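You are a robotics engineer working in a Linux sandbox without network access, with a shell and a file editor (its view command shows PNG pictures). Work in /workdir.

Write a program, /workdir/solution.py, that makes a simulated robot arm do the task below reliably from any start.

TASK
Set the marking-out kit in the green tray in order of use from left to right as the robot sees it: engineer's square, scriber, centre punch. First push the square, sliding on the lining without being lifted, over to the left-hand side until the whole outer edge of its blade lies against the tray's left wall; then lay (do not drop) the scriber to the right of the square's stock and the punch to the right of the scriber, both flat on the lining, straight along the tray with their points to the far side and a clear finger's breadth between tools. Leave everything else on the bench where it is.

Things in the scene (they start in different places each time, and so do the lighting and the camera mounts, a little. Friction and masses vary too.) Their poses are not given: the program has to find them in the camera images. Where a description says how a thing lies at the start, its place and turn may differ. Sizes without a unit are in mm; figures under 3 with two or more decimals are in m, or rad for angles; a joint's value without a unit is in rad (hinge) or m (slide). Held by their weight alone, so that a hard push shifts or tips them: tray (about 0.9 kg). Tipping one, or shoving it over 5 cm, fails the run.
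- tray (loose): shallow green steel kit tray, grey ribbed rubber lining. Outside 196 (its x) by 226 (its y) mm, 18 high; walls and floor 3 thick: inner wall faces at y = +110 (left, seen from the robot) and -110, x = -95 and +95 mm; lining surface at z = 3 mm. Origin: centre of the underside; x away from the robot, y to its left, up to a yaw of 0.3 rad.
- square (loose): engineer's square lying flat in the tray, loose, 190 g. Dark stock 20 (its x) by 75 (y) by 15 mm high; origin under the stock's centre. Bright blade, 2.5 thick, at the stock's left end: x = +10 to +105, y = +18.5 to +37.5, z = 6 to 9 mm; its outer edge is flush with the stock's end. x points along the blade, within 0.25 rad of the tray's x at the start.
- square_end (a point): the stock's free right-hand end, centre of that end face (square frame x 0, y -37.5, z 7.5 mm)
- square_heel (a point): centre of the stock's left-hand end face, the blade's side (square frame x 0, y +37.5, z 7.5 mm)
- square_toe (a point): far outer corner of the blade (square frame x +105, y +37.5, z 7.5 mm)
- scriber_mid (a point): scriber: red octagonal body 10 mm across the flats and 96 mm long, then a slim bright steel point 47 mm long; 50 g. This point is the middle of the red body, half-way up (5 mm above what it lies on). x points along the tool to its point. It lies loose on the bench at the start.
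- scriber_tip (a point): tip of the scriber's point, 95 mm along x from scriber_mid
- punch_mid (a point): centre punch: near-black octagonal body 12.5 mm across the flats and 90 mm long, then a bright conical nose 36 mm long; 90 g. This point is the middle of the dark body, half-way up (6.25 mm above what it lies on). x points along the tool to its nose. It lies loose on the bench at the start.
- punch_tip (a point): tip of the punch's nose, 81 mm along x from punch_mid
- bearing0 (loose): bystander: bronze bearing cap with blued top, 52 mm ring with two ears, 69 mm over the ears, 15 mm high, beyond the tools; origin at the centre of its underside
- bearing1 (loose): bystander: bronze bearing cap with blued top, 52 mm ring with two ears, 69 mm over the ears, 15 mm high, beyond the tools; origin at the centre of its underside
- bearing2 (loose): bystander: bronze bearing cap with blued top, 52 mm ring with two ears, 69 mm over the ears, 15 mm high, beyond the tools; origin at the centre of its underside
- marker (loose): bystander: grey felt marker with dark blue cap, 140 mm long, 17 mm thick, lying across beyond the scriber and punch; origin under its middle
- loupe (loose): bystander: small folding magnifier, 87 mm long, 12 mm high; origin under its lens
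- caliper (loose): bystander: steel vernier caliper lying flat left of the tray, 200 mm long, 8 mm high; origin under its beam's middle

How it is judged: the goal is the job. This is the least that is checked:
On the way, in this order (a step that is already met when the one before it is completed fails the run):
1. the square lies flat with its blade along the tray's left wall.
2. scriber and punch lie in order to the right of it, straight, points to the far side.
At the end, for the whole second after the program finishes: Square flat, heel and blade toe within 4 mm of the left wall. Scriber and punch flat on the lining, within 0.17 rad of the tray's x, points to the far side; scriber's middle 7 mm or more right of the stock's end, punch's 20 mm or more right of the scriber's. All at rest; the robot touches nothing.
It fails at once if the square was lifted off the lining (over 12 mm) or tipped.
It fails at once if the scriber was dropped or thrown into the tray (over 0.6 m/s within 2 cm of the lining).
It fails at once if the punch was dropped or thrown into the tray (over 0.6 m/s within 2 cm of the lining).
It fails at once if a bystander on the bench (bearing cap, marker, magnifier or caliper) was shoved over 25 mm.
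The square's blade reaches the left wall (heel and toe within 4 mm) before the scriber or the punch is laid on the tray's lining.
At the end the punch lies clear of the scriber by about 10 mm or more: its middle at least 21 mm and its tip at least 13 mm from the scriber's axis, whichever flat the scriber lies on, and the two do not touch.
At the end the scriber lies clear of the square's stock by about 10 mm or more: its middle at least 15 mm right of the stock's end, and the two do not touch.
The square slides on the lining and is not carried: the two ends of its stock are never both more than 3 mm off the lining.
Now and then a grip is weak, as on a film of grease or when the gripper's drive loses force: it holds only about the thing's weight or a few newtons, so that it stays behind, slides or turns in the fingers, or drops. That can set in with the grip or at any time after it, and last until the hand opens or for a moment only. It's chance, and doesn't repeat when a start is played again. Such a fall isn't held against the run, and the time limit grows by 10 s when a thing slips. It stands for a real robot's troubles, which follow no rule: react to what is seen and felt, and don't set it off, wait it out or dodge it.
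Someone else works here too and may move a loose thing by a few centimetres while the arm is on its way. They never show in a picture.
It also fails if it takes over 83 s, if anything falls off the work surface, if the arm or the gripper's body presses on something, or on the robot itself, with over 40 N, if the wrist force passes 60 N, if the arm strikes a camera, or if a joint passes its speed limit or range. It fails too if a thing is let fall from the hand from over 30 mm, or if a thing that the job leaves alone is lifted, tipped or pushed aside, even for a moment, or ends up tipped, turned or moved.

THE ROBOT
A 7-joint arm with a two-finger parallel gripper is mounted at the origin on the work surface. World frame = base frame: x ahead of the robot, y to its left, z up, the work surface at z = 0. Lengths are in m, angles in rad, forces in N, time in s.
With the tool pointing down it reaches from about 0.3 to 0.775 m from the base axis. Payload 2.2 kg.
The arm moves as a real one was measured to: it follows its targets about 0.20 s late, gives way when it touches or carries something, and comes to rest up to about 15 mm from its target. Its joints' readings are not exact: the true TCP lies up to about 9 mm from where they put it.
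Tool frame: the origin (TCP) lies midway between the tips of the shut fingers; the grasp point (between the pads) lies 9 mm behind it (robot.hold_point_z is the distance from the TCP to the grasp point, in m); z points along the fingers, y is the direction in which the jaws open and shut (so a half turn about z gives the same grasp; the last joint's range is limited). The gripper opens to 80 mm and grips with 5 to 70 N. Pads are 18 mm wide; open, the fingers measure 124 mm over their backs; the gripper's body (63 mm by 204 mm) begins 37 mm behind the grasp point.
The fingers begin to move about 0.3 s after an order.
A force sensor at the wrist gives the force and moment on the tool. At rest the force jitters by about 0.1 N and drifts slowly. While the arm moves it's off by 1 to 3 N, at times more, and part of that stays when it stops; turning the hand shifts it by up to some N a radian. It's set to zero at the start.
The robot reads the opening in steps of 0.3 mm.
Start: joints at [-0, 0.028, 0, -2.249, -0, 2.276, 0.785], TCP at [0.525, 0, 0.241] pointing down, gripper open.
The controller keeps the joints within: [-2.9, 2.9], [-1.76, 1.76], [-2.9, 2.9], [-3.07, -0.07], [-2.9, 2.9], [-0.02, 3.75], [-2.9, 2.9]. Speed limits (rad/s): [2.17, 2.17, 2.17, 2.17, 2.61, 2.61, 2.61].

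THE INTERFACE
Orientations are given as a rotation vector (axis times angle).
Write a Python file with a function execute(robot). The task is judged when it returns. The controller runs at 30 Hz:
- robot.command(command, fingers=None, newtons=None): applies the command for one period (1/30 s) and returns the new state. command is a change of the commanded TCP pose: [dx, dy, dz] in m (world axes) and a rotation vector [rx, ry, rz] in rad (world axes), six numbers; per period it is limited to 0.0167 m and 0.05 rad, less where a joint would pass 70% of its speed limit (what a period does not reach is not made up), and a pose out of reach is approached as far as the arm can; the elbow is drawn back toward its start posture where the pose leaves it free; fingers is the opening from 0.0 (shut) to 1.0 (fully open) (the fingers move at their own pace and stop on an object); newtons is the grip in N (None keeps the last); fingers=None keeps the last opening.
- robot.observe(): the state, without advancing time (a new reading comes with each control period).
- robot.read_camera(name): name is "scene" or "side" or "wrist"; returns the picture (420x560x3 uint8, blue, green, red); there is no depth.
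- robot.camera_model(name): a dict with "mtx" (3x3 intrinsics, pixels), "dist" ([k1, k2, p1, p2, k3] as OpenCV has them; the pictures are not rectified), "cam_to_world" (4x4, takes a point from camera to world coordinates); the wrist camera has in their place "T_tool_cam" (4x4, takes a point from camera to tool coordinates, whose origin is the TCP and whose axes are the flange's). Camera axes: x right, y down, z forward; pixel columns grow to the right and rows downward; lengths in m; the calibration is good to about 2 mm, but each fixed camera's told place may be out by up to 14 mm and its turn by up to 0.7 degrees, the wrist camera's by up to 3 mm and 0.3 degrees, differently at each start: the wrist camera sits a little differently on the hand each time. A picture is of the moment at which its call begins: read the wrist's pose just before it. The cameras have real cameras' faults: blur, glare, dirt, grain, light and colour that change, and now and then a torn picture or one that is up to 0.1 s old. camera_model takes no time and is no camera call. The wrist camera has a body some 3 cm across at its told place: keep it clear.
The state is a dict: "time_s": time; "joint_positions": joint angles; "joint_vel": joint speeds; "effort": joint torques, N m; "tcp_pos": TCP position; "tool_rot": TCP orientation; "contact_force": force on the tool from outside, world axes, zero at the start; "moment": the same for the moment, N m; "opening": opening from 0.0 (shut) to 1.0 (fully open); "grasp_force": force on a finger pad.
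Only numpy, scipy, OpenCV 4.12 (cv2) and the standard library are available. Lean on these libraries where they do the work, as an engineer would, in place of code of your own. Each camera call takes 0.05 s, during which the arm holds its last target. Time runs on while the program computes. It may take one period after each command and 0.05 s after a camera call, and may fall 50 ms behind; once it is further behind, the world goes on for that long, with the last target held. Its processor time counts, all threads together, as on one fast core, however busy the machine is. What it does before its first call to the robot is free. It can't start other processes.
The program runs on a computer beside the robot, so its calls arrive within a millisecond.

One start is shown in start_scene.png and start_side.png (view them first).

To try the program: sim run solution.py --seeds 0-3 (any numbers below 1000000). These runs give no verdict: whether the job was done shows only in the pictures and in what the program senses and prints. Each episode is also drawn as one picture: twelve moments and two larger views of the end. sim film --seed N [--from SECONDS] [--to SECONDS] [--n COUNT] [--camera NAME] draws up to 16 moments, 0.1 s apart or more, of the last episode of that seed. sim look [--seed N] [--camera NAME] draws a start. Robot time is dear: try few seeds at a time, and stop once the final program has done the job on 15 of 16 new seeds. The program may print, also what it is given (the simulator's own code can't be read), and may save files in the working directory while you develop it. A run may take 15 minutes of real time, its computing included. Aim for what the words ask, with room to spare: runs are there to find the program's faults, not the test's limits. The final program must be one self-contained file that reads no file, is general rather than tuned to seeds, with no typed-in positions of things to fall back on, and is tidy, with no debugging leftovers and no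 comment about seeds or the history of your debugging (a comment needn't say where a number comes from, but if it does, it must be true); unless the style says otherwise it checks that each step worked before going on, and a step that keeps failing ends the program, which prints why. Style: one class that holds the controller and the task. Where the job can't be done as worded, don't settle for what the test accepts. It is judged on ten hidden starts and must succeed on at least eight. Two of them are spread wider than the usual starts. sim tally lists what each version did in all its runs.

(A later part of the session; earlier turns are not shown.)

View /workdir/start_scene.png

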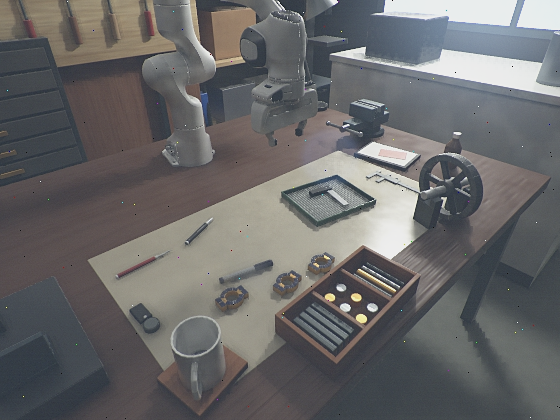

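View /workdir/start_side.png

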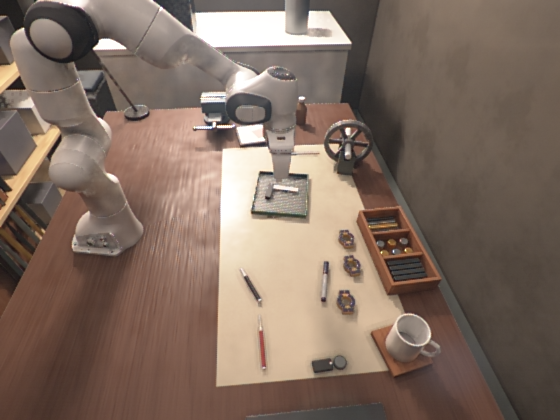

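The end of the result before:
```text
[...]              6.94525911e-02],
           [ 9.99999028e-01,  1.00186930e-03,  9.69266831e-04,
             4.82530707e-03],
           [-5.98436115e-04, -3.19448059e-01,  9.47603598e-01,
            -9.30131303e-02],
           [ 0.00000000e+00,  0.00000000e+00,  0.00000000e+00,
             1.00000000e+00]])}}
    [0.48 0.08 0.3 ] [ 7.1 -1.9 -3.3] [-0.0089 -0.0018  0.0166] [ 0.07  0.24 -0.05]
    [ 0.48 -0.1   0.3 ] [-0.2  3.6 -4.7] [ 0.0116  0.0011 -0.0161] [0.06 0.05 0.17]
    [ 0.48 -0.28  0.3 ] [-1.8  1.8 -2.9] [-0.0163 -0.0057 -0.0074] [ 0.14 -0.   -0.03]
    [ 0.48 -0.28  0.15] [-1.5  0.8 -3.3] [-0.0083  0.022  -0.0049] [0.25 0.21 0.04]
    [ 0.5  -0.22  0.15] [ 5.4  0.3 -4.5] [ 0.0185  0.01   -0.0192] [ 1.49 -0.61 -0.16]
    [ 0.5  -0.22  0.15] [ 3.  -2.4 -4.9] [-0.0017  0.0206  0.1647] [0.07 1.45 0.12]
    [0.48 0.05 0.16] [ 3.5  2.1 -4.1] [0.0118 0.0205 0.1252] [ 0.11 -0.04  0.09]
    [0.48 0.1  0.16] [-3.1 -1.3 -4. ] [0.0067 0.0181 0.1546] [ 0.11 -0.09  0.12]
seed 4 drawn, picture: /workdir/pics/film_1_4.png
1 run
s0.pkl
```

```bash
cd /workdir; cat > mont.py <<'E'
import cv2,numpy as np
def mont(I,fn,c=3):
    I=list(I)
    while len(I)%c: I.append(I[0]*0)
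    cv2.imwrite(fn,np.vstack([np.hstack(I[i:i+c]) for i in range(0,len(I),c)]))
E
python3 -c "
import pickle,numpy as np
from mont import *
from scipy.spatial.transform import Rotation as R
cm,log,shots=pickle.load(open('data/s0.pkl','rb'))
mont([shots[i][2] for i in (0,2,4,8,9,13,14,15,16,17,18,19)],'m.png')
for s,P,Q in log[0:130:3]+log[300:420:4]:
  print(round(s['time_s'],2),np.round(P*1e3,1),np.round((s['tcp_pos']-P)*1e3,1),np.round((R.from_rotvec(s['tool_rot'])*R.from_rotvec(Q).inv()).as_rotvec(),3),np.round(s['contact_force'],1),np.round(s['joint_positions'][6],2))
"
```

View /workdir/m.png

```text
0.23 [525.2   0.  241.1] [ 0. -0. -0.] [-0.  0. -0.] [ 0.1  0.  -0. ] 0.79
0.33 [524.3   1.5 242.3] [ 0.9 -1.5 -1.1] [-0.  0. -0.] [ 0.  -0.1  0.1] 0.79
0.43 [521.3   6.9 246.2] [ 3.9 -6.9 -5.1] [ 0.  0. -0.] [-0.1  0.   0. ] 0.79
0.53 [515.7  16.8 253.5] [  9.5 -16.1 -12.4] [0.    0.    0.001] [ 0.1 -0.5 -0.2] 0.79
0.63 [508.2  30.1 263.3] [ 16.8 -25.2 -21.2] [ 0.    -0.     0.007] [ 0.4 -1.  -0.4] 0.79
0.73 [499.8  45.  274.2] [ 23.  -30.5 -27.7] [0.    0.002 0.01 ] [ 0.3 -1.2 -0.6] 0.8
0.83 [491.8  59.1 284.6] [ 26.7 -30.2 -29.1] [-0.     0.005  0.013] [ 0.9 -0.3 -0.3] 0.83
0.93 [485.5  70.3 292.8] [ 26.6 -24.8 -25.6] [-0.002  0.005  0.016] [ 0.5  0.7 -0.2] 0.86
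1.03 [481.6  77.2 297.9] [ 22.9 -16.5 -18.6] [-0.004  0.003  0.018] [0.3 0.8 0.3] 0.89
1.13 [480.1  79.8 299.8] [ 17.3  -7.8 -10.6] [-0.007 -0.     0.02 ] [0.  1.3 0.6] 0.91
1.23 [480.  80. 300.] [12.2 -2.  -4.3] [-0.009 -0.004  0.02 ] [-0.   0.6  0.5] 0.92
1.33 [480.  80. 300.] [ 9.3 -0.6 -1.8] [-0.009 -0.006  0.019] [-0.   0.3  0.7] 0.93
1.43 [480.  80. 300.] [ 8.1 -0.8 -1.9] [-0.009 -0.005  0.019] [0.3 0.2 0.4] 0.93
1.53 [480.  80. 300.] [ 7.4 -0.9 -2.8] [-0.01  -0.003  0.019] [ 0.  -0.1 -0.1] 0.93
1.63 [480.  80. 300.] [ 7.  -1.1 -3.2] [-0.01  -0.002  0.018] [-0.1 -0.2 -0. ] 0.93
1.73 [480.  80. 300.] [ 7.  -1.3 -3.3] [-0.01  -0.002  0.018] [ 0.2  0.  -0.1] 0.93
1.83 [480.  80. 300.] [ 7.  -1.6 -3.3] [-0.01  -0.002  0.017] [ 0.2  0.  -0.1] 0.93
1.93 [480.  80. 300.] [ 7.1 -1.9 -3.3] [-0.01  -0.002  0.017] [ 0.1 -0.2  0. ] 0.93
2.03 [480.  80. 300.] [ 7.1 -2.  -3.3] [-0.009 -0.002  0.016] [ 0.2  0.1 -0. ] 0.93
2.13 [480.  80. 300.] [ 7.1 -1.9 -3.3] [-0.009 -0.002  0.016] [-0.   0.1  0. ] 0.93
2.43 [480.   79.9 300. ] [ 7.1 -1.7 -3.3] [-0.008 -0.002  0.017] [0.1 0.1 0.1] 0.93
2.53 [480.   76.5 300. ] [ 7.1  1.7 -3.3] [-0.008 -0.002  0.017] [0.1 0.2 0.1] 0.93
2.63 [480.   64.4 300. ] [ 7.1 13.2 -3.3] [-0.008 -0.002  0.015] [-0.1  0.7  0.2] 0.93
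2.73 [480.   42.2 300. ] [ 7.4 31.5 -3.6] [-0.007 -0.001  0.007] [0.2 1.4 0.3] 0.93
2.83 [480.   12.2 300. ] [ 7.9 50.9 -4.2] [-0.005  0.001 -0.004] [0.6 1.9 0. ] 0.92
2.93 [480.  -21.2 300. ] [ 8.6 63.9 -4.6] [-0.     0.003 -0.009] [-0.2  2.7  0.4] 0.88
3.03 [480.  -52.9 300. ] [ 9.3 65.2 -4.5] [ 0.005  0.003 -0.015] [-0.   1.3 -0.8] 0.82
3.13 [480.  -78.1 300. ] [ 8.9 54.6 -4.4] [ 0.008  0.002 -0.019] [0.3 1.  0.9] 0.76
3.23 [480.  -93.6 300. ] [ 6.1 36.7 -4.6] [ 0.011  0.002 -0.023] [ 0.7 -0.9 -0.7] 0.7
3.33 [480.  -99.5 300. ] [ 2.5 17.6 -4.8] [ 0.014  0.001 -0.025] [ 0.5 -1.8  0.2] 0.65
3.43 [ 480. -100.  300.] [-0.1  4.3 -4.9] [ 0.016  0.001 -0.025] [ 0.5 -1.7 -0.2] 0.62
3.53 [ 480. -100.  300.] [-0.8  0.5 -4.9] [ 0.016  0.001 -0.023] [-0.  -0.4  0.1] 0.61
3.63 [ 480. -100.  300.] [-0.7  1.3 -4.9] [ 0.016  0.001 -0.021] [ 0.3  0.2 -0.2] 0.61
3.73 [ 480. -100.  300.] [-0.4  2.7 -4.9] [ 0.015  0.001 -0.018] [0.2 0.1 0.1] 0.61
3.83 [ 480. -100.  300.] [-0.2  3.7 -4.9] [ 0.015  0.001 -0.016] [0.1 0.3 0.2] 0.61
3.93 [ 480. -100.  300.] [-0.1  4.2 -4.8] [ 0.014  0.001 -0.015] [ 0.2  0.2 -0. ] 0.61
4.03 [ 480. -100.  300.] [-0.1  4.1 -4.8] [ 0.014  0.001 -0.015] [ 0.   0.2 -0.1] 0.61
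4.13 [ 480. -100.  300.] [-0.1  3.9 -4.8] [ 0.013  0.001 -0.015] [ 0.1  0.  -0. ] 0.61
4.23 [ 480. -100.  300.] [-0.2  3.7 -4.7] [ 0.013  0.001 -0.016] [0.1 0.1 0.1] 0.61
4.33 [ 480. -100.  300.] [-0.2  3.6 -4.7] [ 0.012  0.001 -0.016] [ 0.2  0.2 -0.1] 0.61
4.48 [ 480.  -100.1  300. ] [-0.2  3.6 -4.7] [ 0.011  0.001 -0.016] [-0. -0. -0.] 0.61
4.58 [ 480.  -103.5  300. ] [-0.2  6.9 -4.6] [ 0.011  0.001 -0.016] [0.  0.1 0. ] 0.61
4.68 [ 480.  -115.6  300. ] [-0.3 18.4 -4.6] [ 0.01   0.001 -0.016] [ 0.4  0.5 -0.3] 0.61
4.78 [ 480.  -137.8  300. ] [-1.  36.5 -4.4] [ 0.01   0.001 -0.015] [0.2 0.8 0.4] 0.6
10.73 [ 500. -220.  150.] [ 6.   1.6 -4.5] [ 0.019  0.01  -0.02 ] [ 1.5 -0.8  0. ] -0.79
10.87 [ 500. -220.  150.] [ 6.   1.6 -4.5] [ 0.019  0.01  -0.02 ] [ 1.2 -0.5  0.1] -0.79
11.0 [ 500. -220.  150.] [ 5.8  1.2 -4.5] [ 0.019  0.01  -0.019] [ 1.6 -0.5 -0.1] -0.8
11.13 [ 500. -220.  150.] [ 5.6  0.6 -4.5] [ 0.019  0.01  -0.019] [ 1.4 -0.5  0.2] -0.8
11.32 [ 500. -220.  150.] [ 5.3  0.1 -4.5] [ 0.018  0.01  -0.018] [ 1.4 -0.5 -0. ] -0.8
11.45 [ 500. -220.  150.] [ 5.4  0.2 -4.6] [ 0.017  0.01  -0.008] [ 1.4 -0.3  0.1] -0.8
11.58 [ 500. -220.  150.] [ 5.2 -0.1 -4.6] [0.016 0.011 0.027] [ 1.4 -0.4 -0.1] -0.8
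11.72 [ 500. -220.  150.] [ 4.7 -1.3 -4.6] [0.015 0.011 0.087] [ 1.8 -0.3 -0.2] -0.79
11.85 [ 500. -220.  150.] [ 4.2 -2.4 -4.7] [0.013 0.012 0.147] [ 1.4 -0.9  0.2] -0.74
11.98 [ 500. -220.  150.] [ 4.  -3.  -4.7] [0.01  0.013 0.206] [ 1.6 -0.6  0.3] -0.65
12.12 [ 500. -220.  150.] [ 3.9 -3.3 -4.7] [0.007 0.015 0.262] [ 1.3 -0.5 -0.1] -0.53
12.25 [ 500. -220.  150.] [ 3.7 -3.7 -4.7] [0.002 0.018 0.311] [ 1.3  0.2 -0.3] -0.37
12.38 [ 500. -220.  150.] [ 3.6 -4.  -4.7] [-0.001  0.02   0.354] [ 0.8 -1.1  0.8] -0.18
12.52 [ 500. -220.  150.] [ 3.6 -4.  -4.7] [-0.001  0.021  0.397] [ 0.5 -0.5  0.1] 0.01
12.65 [ 500. -220.  150.] [ 3.6 -4.1 -4.6] [-0.002  0.021  0.436] [0.8 0.2 0.1] 0.2
12.78 [ 500. -220.  150.] [ 3.4 -4.1 -4.5] [-0.002  0.022  0.462] [0.3 0.1 0.2] 0.4
12.92 [ 500. -220.  150.] [ 3.3 -4.2 -4.5] [-0.003  0.022  0.466] [-0.2  0.2  0.2] 0.59
13.05 [ 500. -220.  150.] [ 3.1 -4.2 -4.4] [-0.003  0.023  0.441] [-0.4  0.9  0.7] 0.79
13.18 [ 500. -220.  150.] [ 3.  -4.1 -4.3] [-0.004  0.023  0.397] [ 0.3  1.  -0.2] 0.96
13.32 [ 500. -220.  150.] [ 2.9 -3.9 -4.3] [-0.005  0.023  0.343] [-0.5  1.5  0.6] 1.11
13.45 [ 500. -220.  150.] [ 2.8 -3.8 -4.3] [-0.006  0.023  0.287] [0.2 1.4 0.4] 1.23
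13.58 [ 500. -220.  150.] [ 2.7 -3.9 -4.3] [-0.006  0.023  0.237] [-0.2  1.7  0. ] 1.3
13.72 [ 500. -220.  150.] [ 2.6 -3.8 -4.4] [-0.007  0.023  0.198] [-0.2  1.5  0. ] 1.35
13.85 [ 500. -220.  150.] [ 2.6 -3.8 -4.4] [-0.007  0.023  0.178] [0.1 1.5 0. ] 1.37
13.98 [ 500. -220.  150.] [ 2.6 -3.8 -4.4] [-0.007  0.023  0.171] [0.  1.5 0.3] 1.38
14.12 [ 500. -220.  150.] [ 2.6 -3.8 -4.4] [-0.007  0.023  0.169] [0.1 1.5 0. ] 1.38
14.25 [ 500. -220.  150.] [ 2.7 -3.4 -4.5] [-0.007  0.023  0.168] [0.1 1.5 0. ] 1.38
14.38 [ 500. -220.  150.] [ 3.  -2.8 -4.6] [-0.006  0.022  0.167] [-0.1  1.6  0.2] 1.38
14.52 [ 500. -220.  150.] [ 3.  -2.5 -4.7] [-0.004  0.022  0.166] [-0.   1.5  0.2] 1.38
14.65 [ 500. -220.  150.] [ 3.  -2.5 -4.8] [-0.003  0.021  0.165] [-0.   1.5  0.2] 1.38
```

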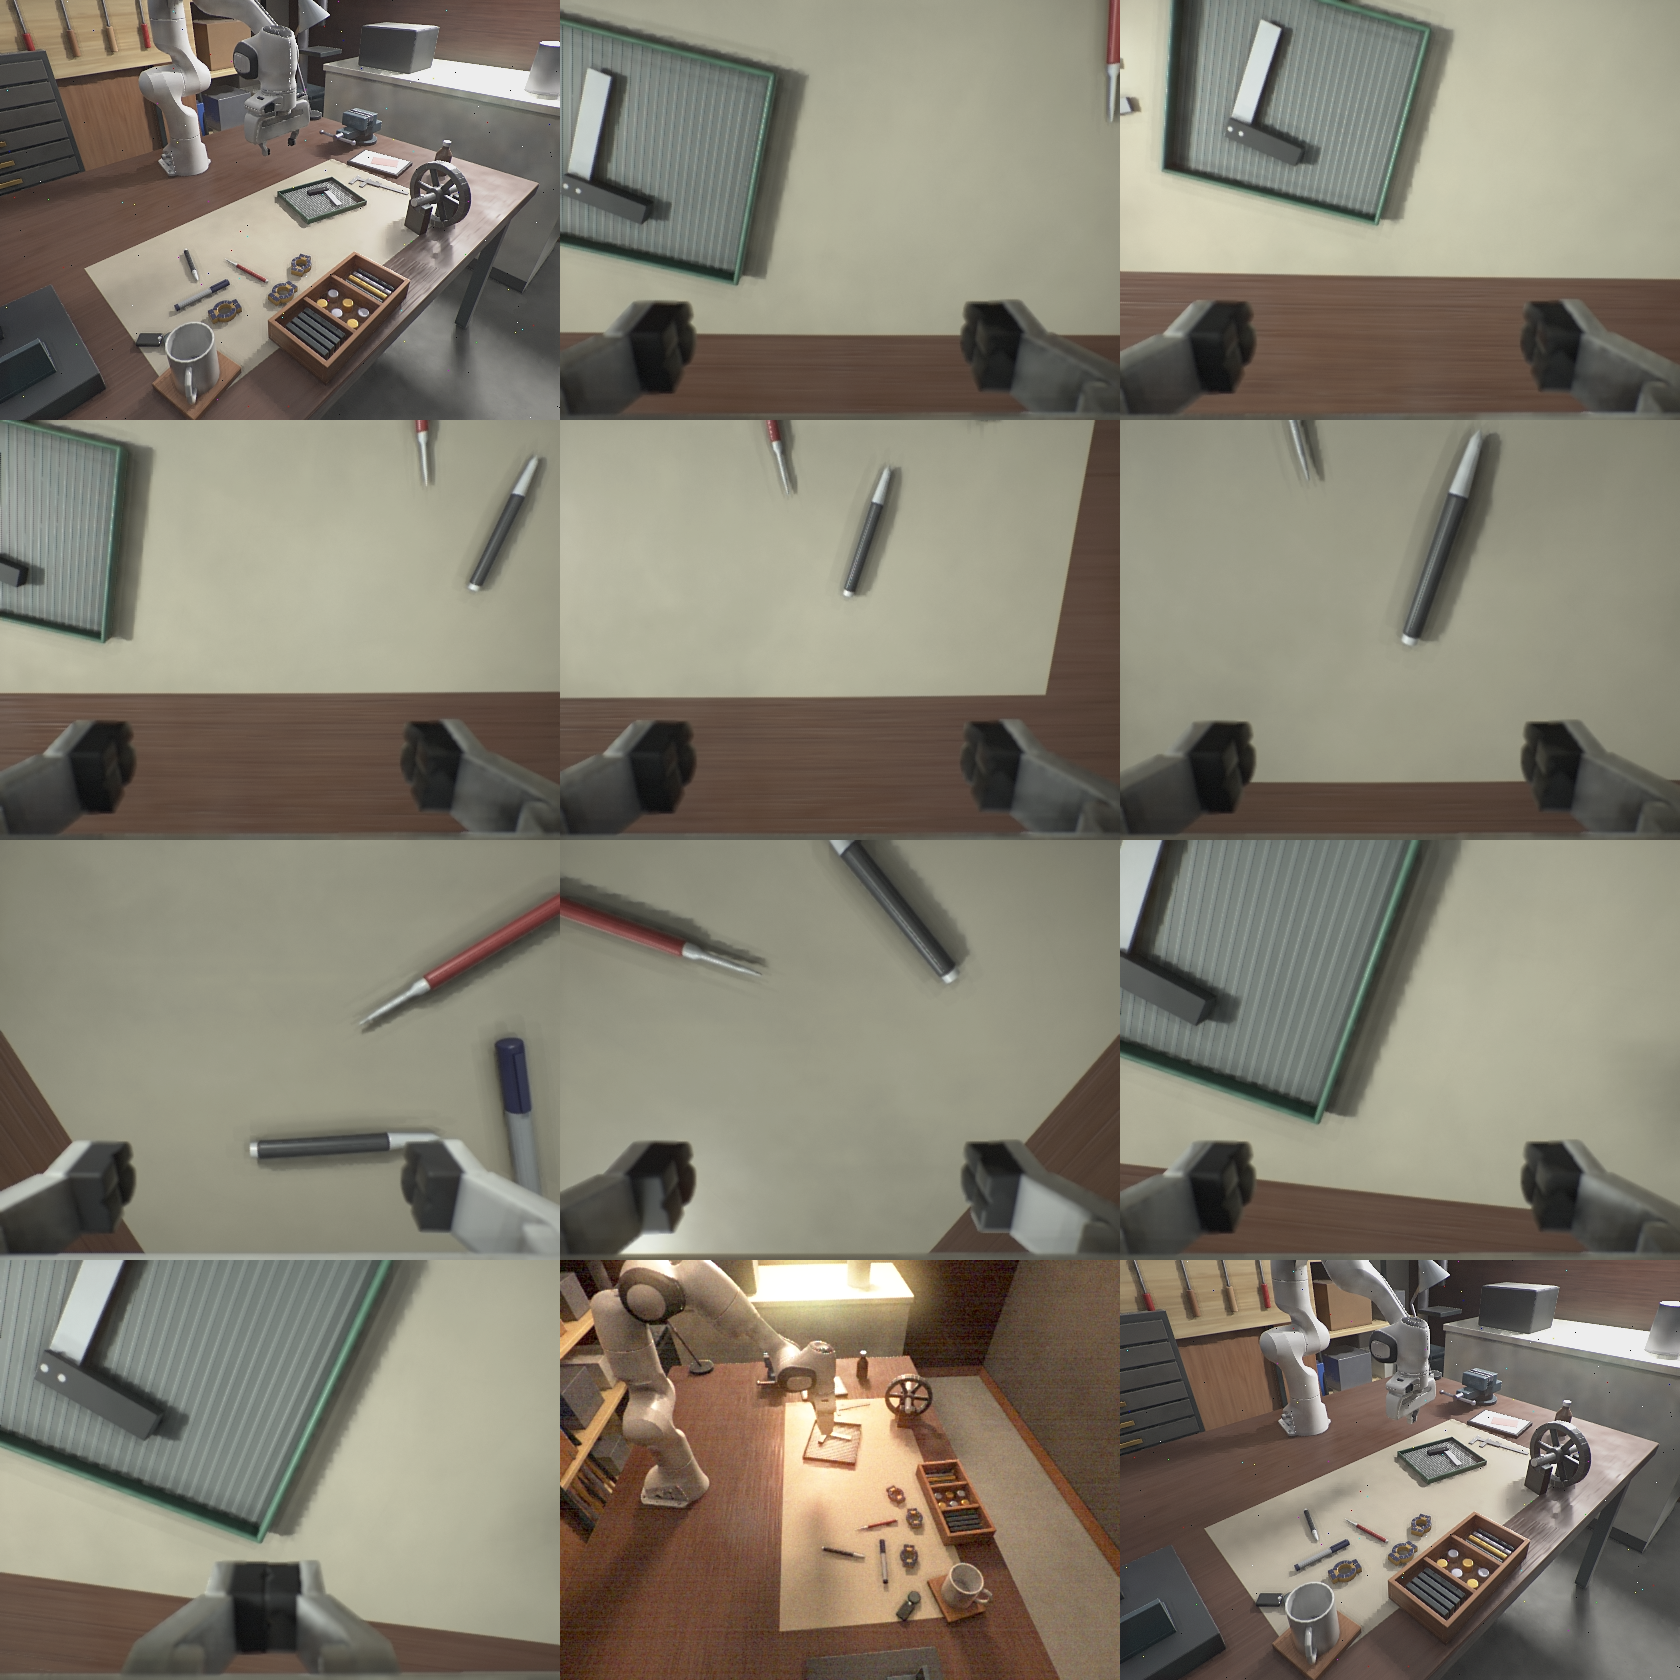

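```bash
cd /workdir; mkdir -p looks; time (for s in $(seq 10 39); do for c in wrist side scene; do f=$(sim look --seed $s --camera $c | awk '{print $2}'); cp $f looks/${c}_$s.png; done; done); python3 -c "
from mont import *
for c in ('wrist','side'):
  mont([cv2.resize(cv2.imread(f'looks/{c}_{s}.png'),None,fx=.7,fy=.7,interpolation=cv2.INTER_AREA) for s in range(10,40)],c+'.png',5)"
```

View /workdir/wrist.png

View /workdir/side.png

```text

real	6m44.260s
user	0m6.776s
sys	0m2.707s
```

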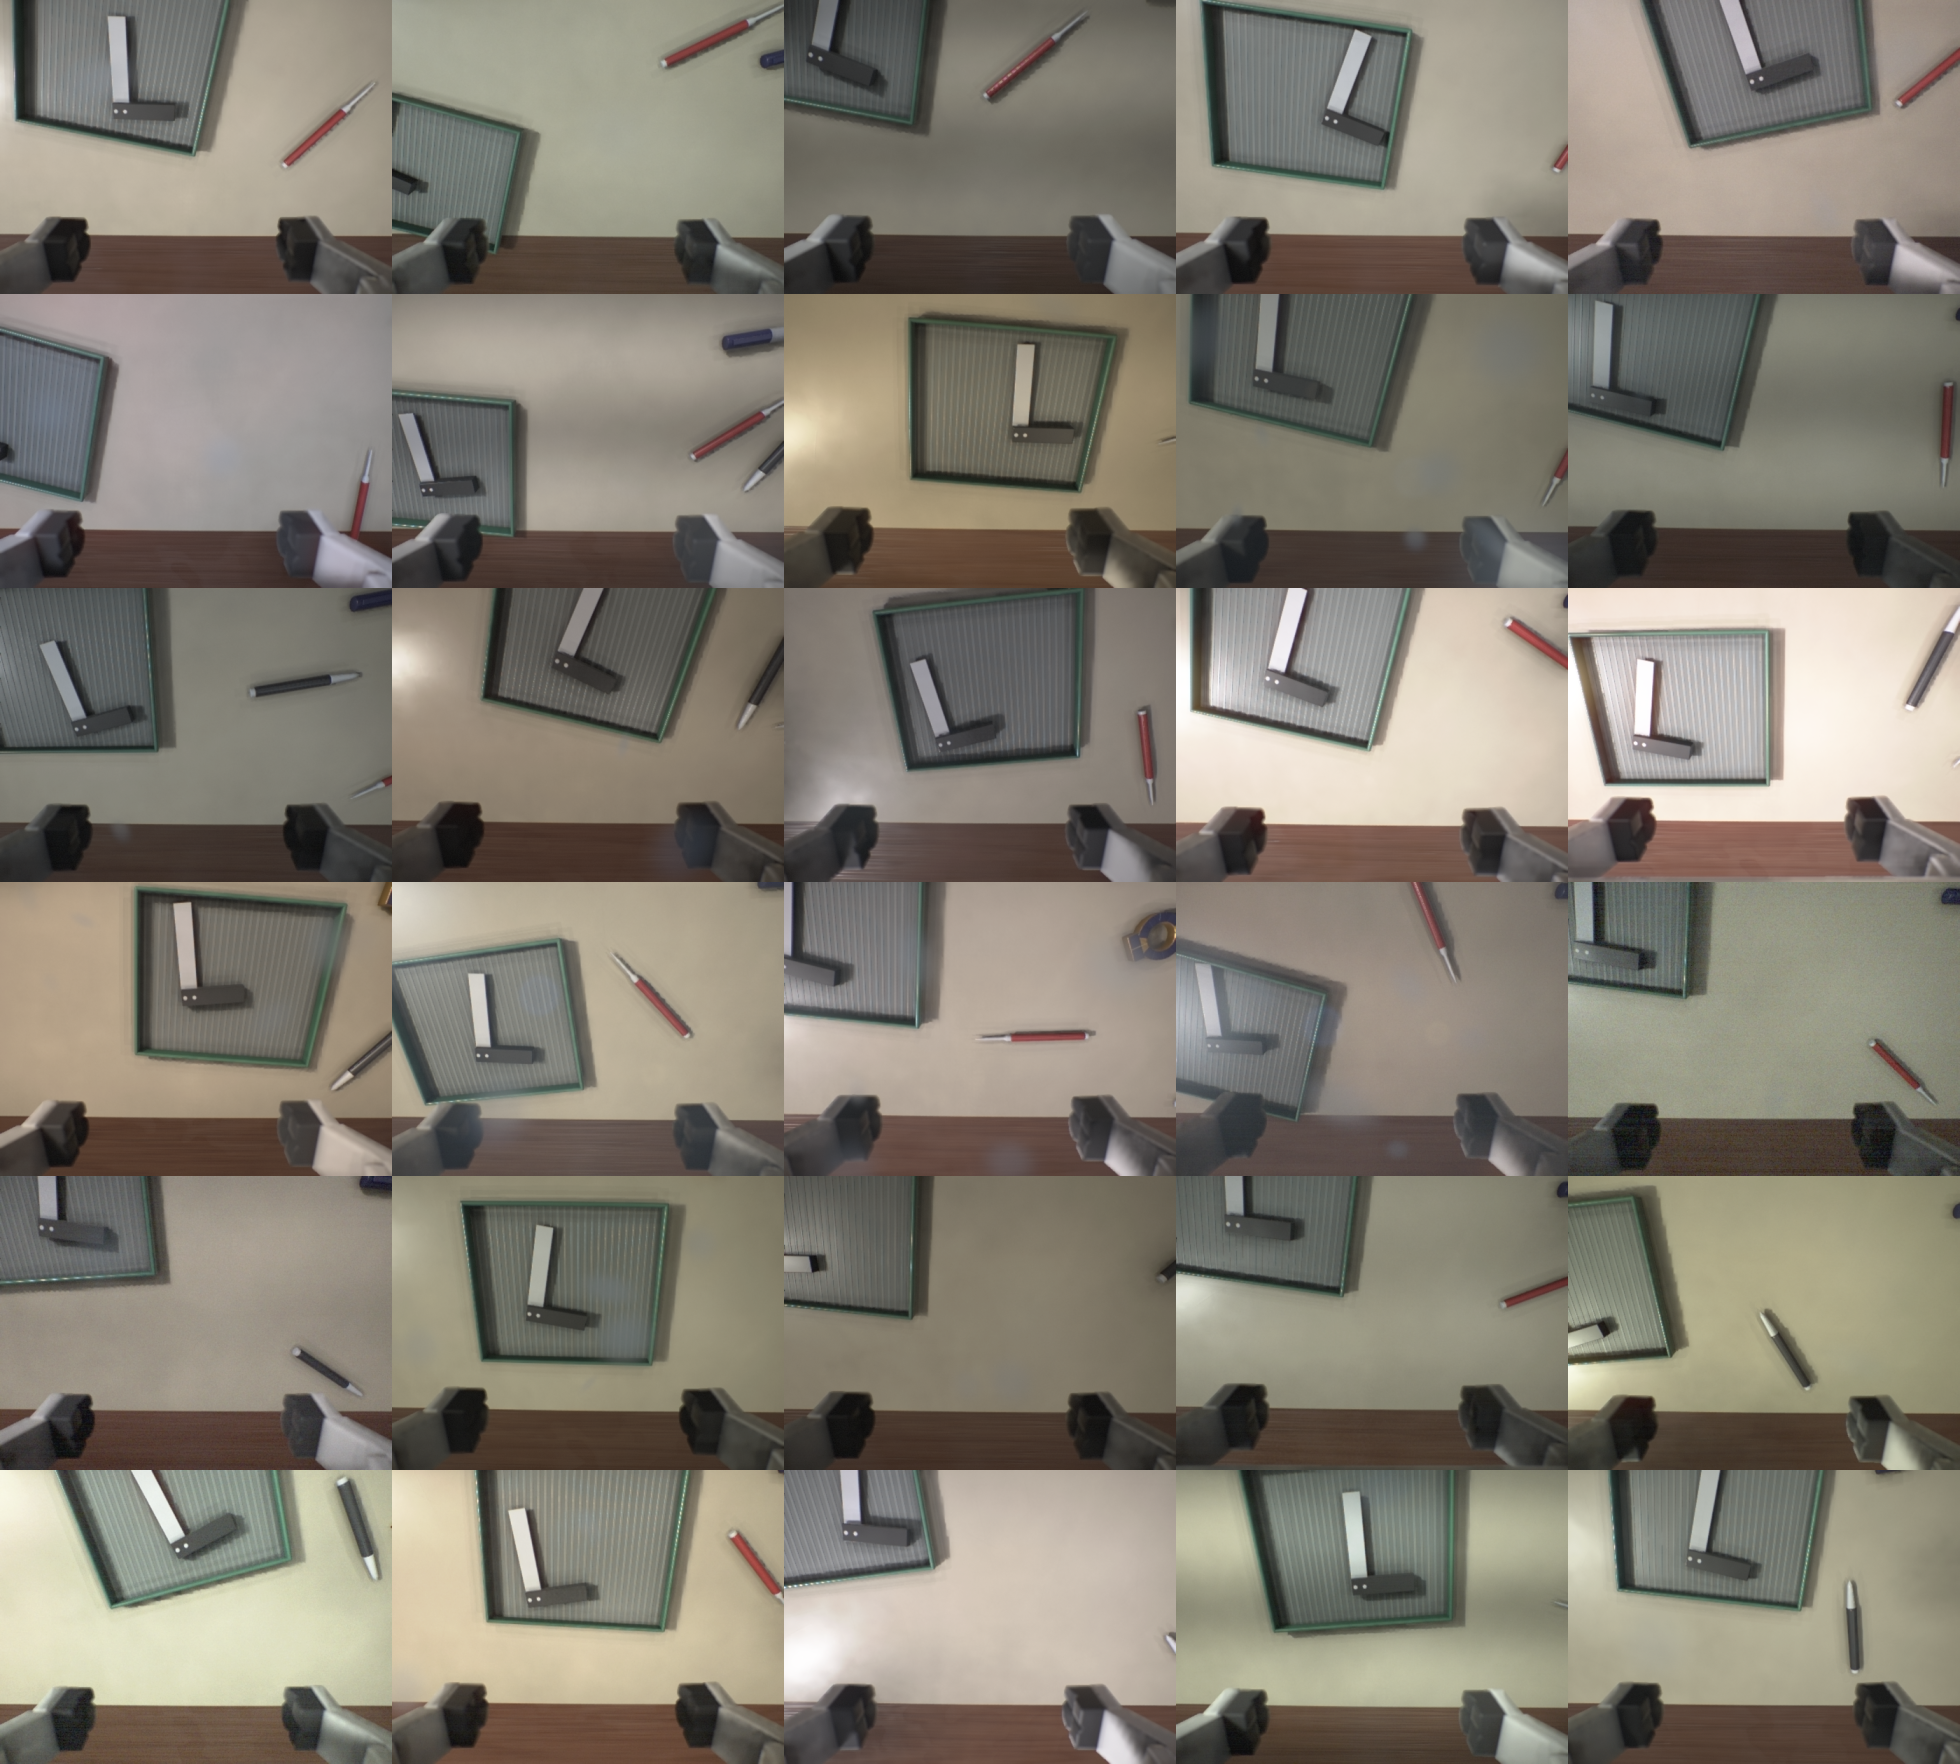

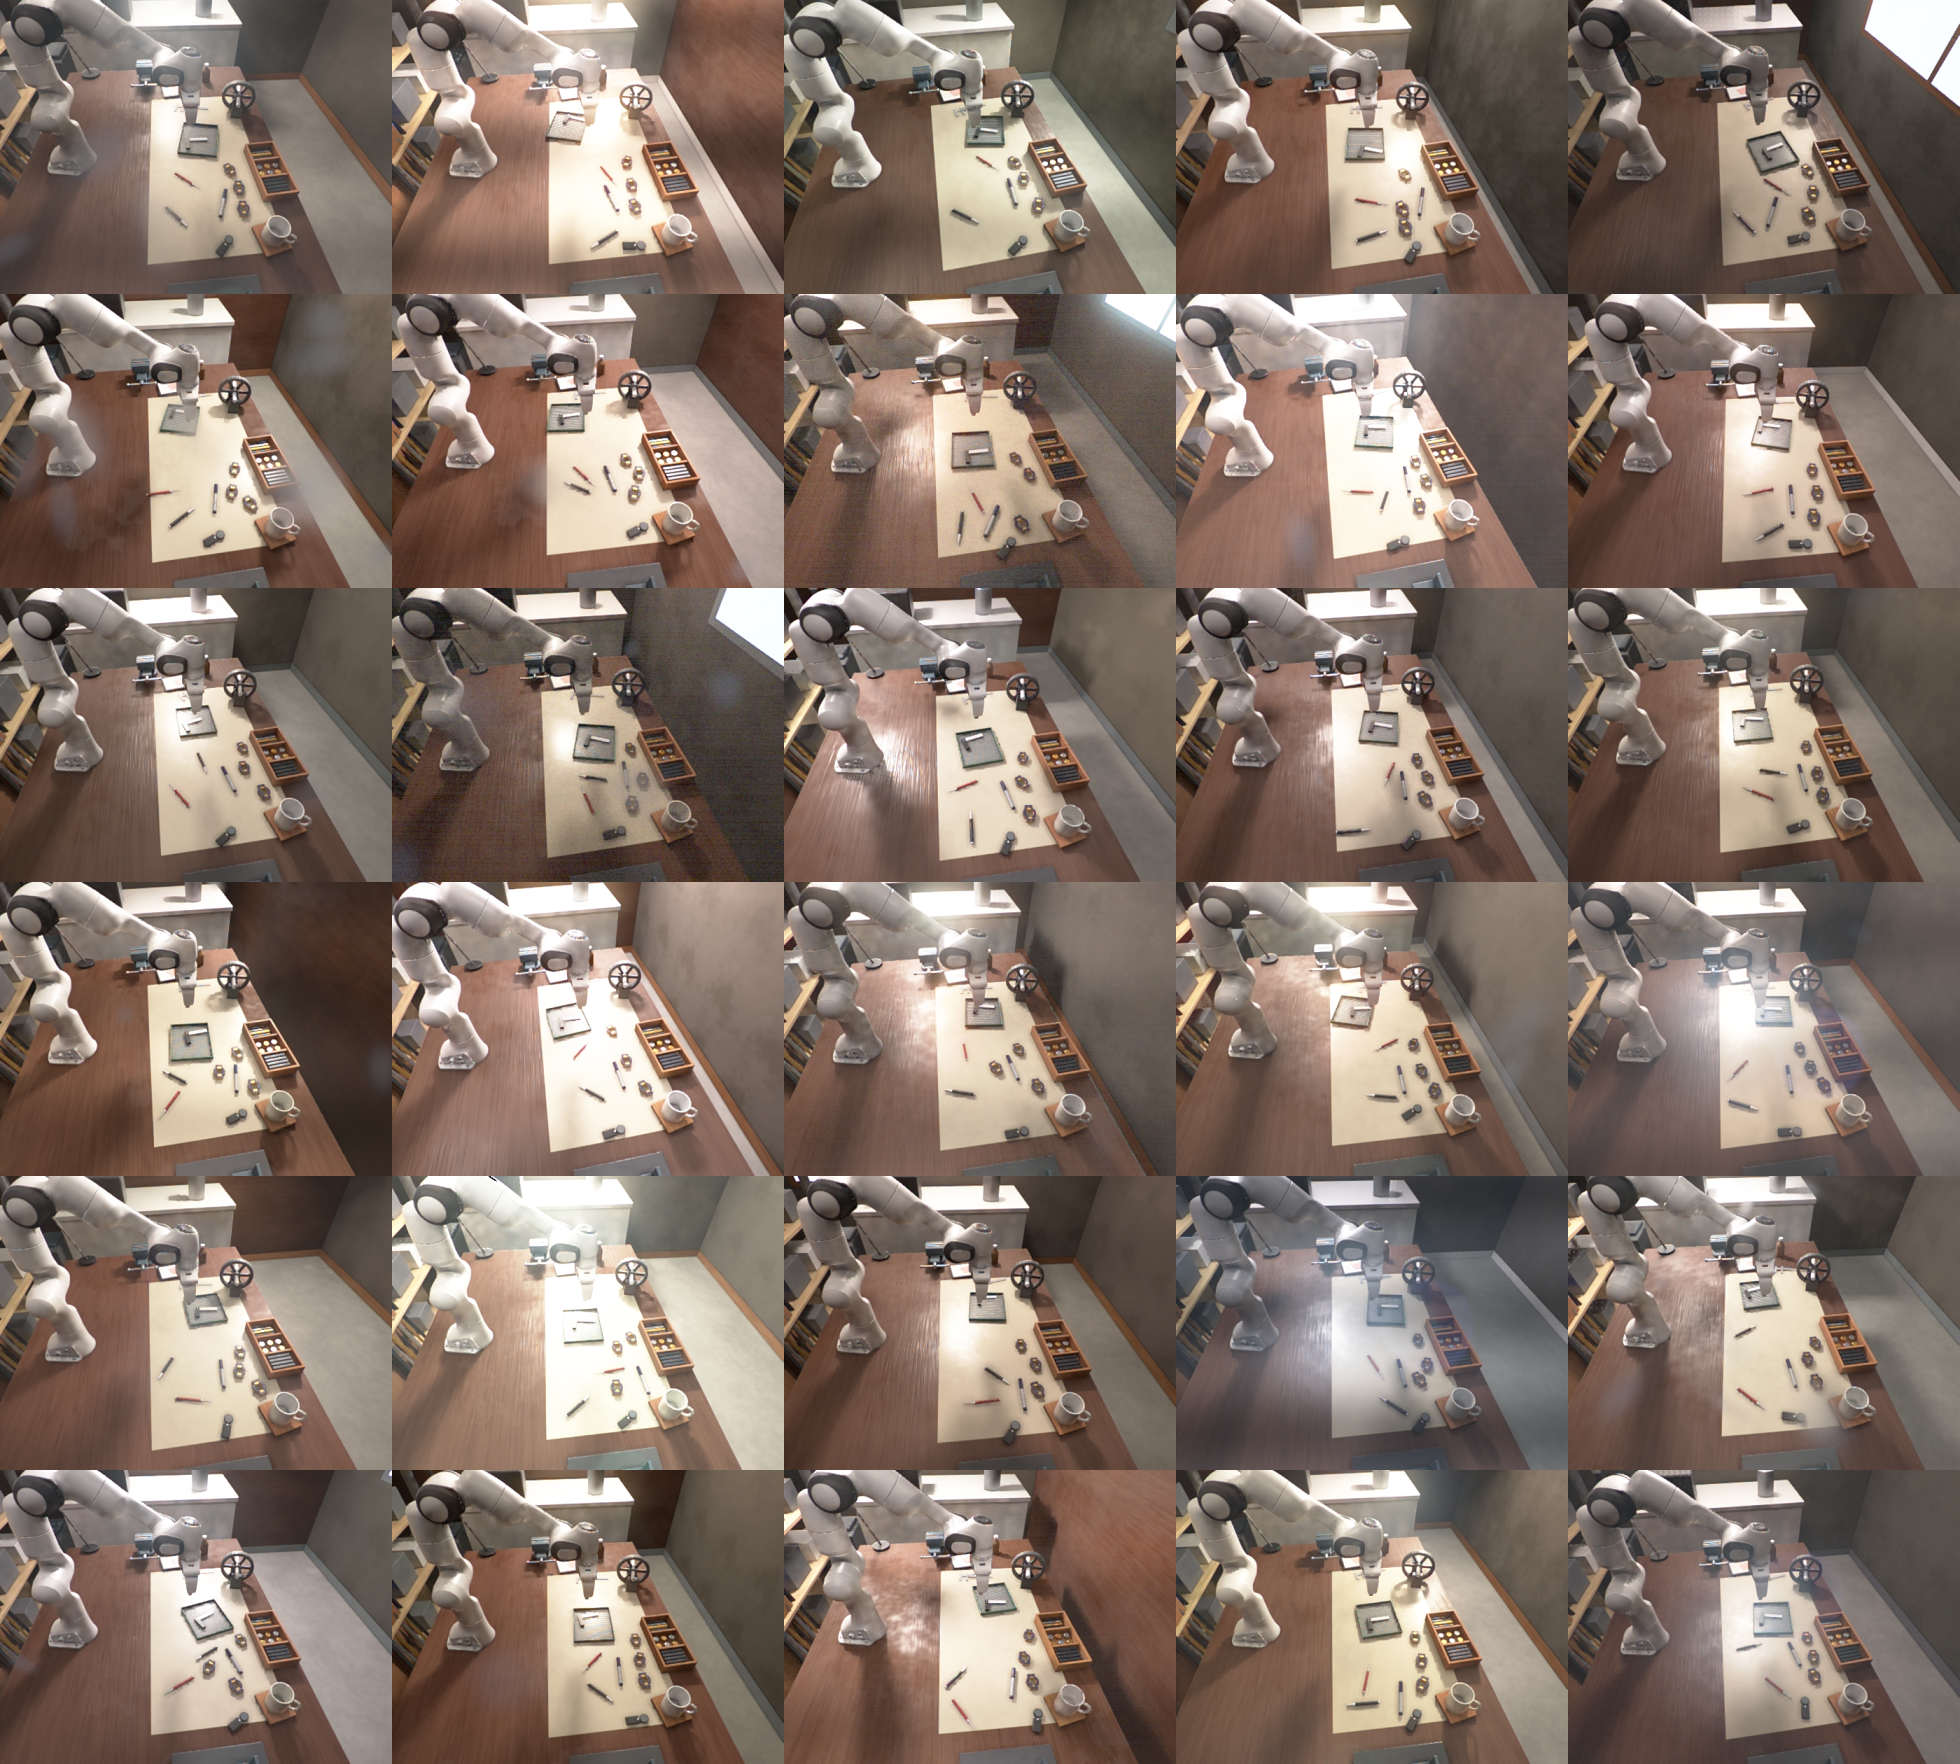

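```bash
cd /workdir; python3 -c "
import pickle,numpy as np
from mont import *
from scipy.spatial.transform import Rotation as R
cm,log,shots=pickle.load(open('data/s0.pkl','rb'))
z=lambda i,x,y:cv2.resize(i[y:y+210,x:x+280],None,fx=3,fy=3,interpolation=cv2.INTER_CUBIC)
L=lambda s:cv2.imread(f'looks/wrist_{s}.png')
mont([z(shots[17][2],120,210),z(shots[16][2],0,210),z(L(29),0,0),z(L(28),0,100),z(L(24),0,60),z(L(17),280,40)],'m.png',2)
# ortho of side picture
c=cm['side'];T=np.linalg.inv(c['cam_to_world'])
X,Y=np.meshgrid(np.arange(.95,.2,-.001),np.arange(.6,-.6,-.001),indexing='ij')
P=np.stack([X,Y,0*X],-1).reshape(-1,3)
uv=cv2.projectPoints(P,cv2.Rodrigues(T[:3,:3])[0],T[:3,3],c['mtx'],c['dist'])[0].reshape(*X.shape,2).astype('f4')
o=cv2.remap(cv2.imread('pics/look_4.png'),uv,None,1)
for x in range(50,750,100): cv2.line(o,(0,x),(1200,x),(255,0,0)); cv2.putText(o,f'{.95-x/1000:.1f}',(0,x),0,.5,(255,255,255))
for y in range(0,1200,100): cv2.line(o,(y,0),(y,750),(255,0,0)); cv2.putText(o,f'{.6-y/1000:.1f}',(y,15),0,.5,(255,255,255))
cv2.imwrite('o.png',o)
from scipy.optimize import least_squares
from scipy.signal import lfilter
U=np.array([l[1] for l in log[:240]]);Yv=np.array([l[0]['tcp_pos'] for l in log[:240]])
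for ax in (1,2):
 for d in range(0,6):
  def f(p):
    u=U[:,ax]-U[0,ax]; u=np.r_[np.zeros(d),u][:len(u)]
    return (lfilter([1-p[0]-p[1]],[1,-p[0],-p[1]],u)+U[0,ax]-Yv[:,ax]+p[2])*1e3
  r=least_squares(f,[1,-.3,0]);print(ax,d,r.x,np.std(r.fun))
"
```

View /workdir/m.png

View /workdir/o.png

```text
1 0 [ 1.70674760e+00 -7.46721156e-01  1.38640556e-03] 3.44784036443452
1 1 [ 1.66587307e+00 -7.17366030e-01  1.20832081e-03] 2.8269029795863183
1 2 [ 1.61389238e+00 -6.82525603e-01  1.04861216e-03] 2.3362085192810422
1 3 [ 1.54572774e+00 -6.41495601e-01  9.11155809e-04] 2.0077601584184204
1 4 [ 1.45360910e+00 -5.95970356e-01  8.00793260e-04] 1.8431301722120699
1 5 [ 1.32558565e+00 -5.57601078e-01  7.20627331e-04] 1.7988252775777822
2 0 [ 1.73926761 -0.77181958 -0.00287283] 2.4281738257929613
2 1 [ 1.70427982 -0.74551832 -0.00294003] 2.0714856491875424
2 2 [ 1.65993114 -0.71376886 -0.00299901] 1.7900508845536454
2 3 [ 1.60219909 -0.67527774 -0.00304826] 1.5964567345838516
2 4 [ 1.52456337 -0.62909396 -0.00308783] 1.4895979869047338
2 5 [ 1.41673196 -0.57749584 -0.00311802] 1.4496977124375048
```

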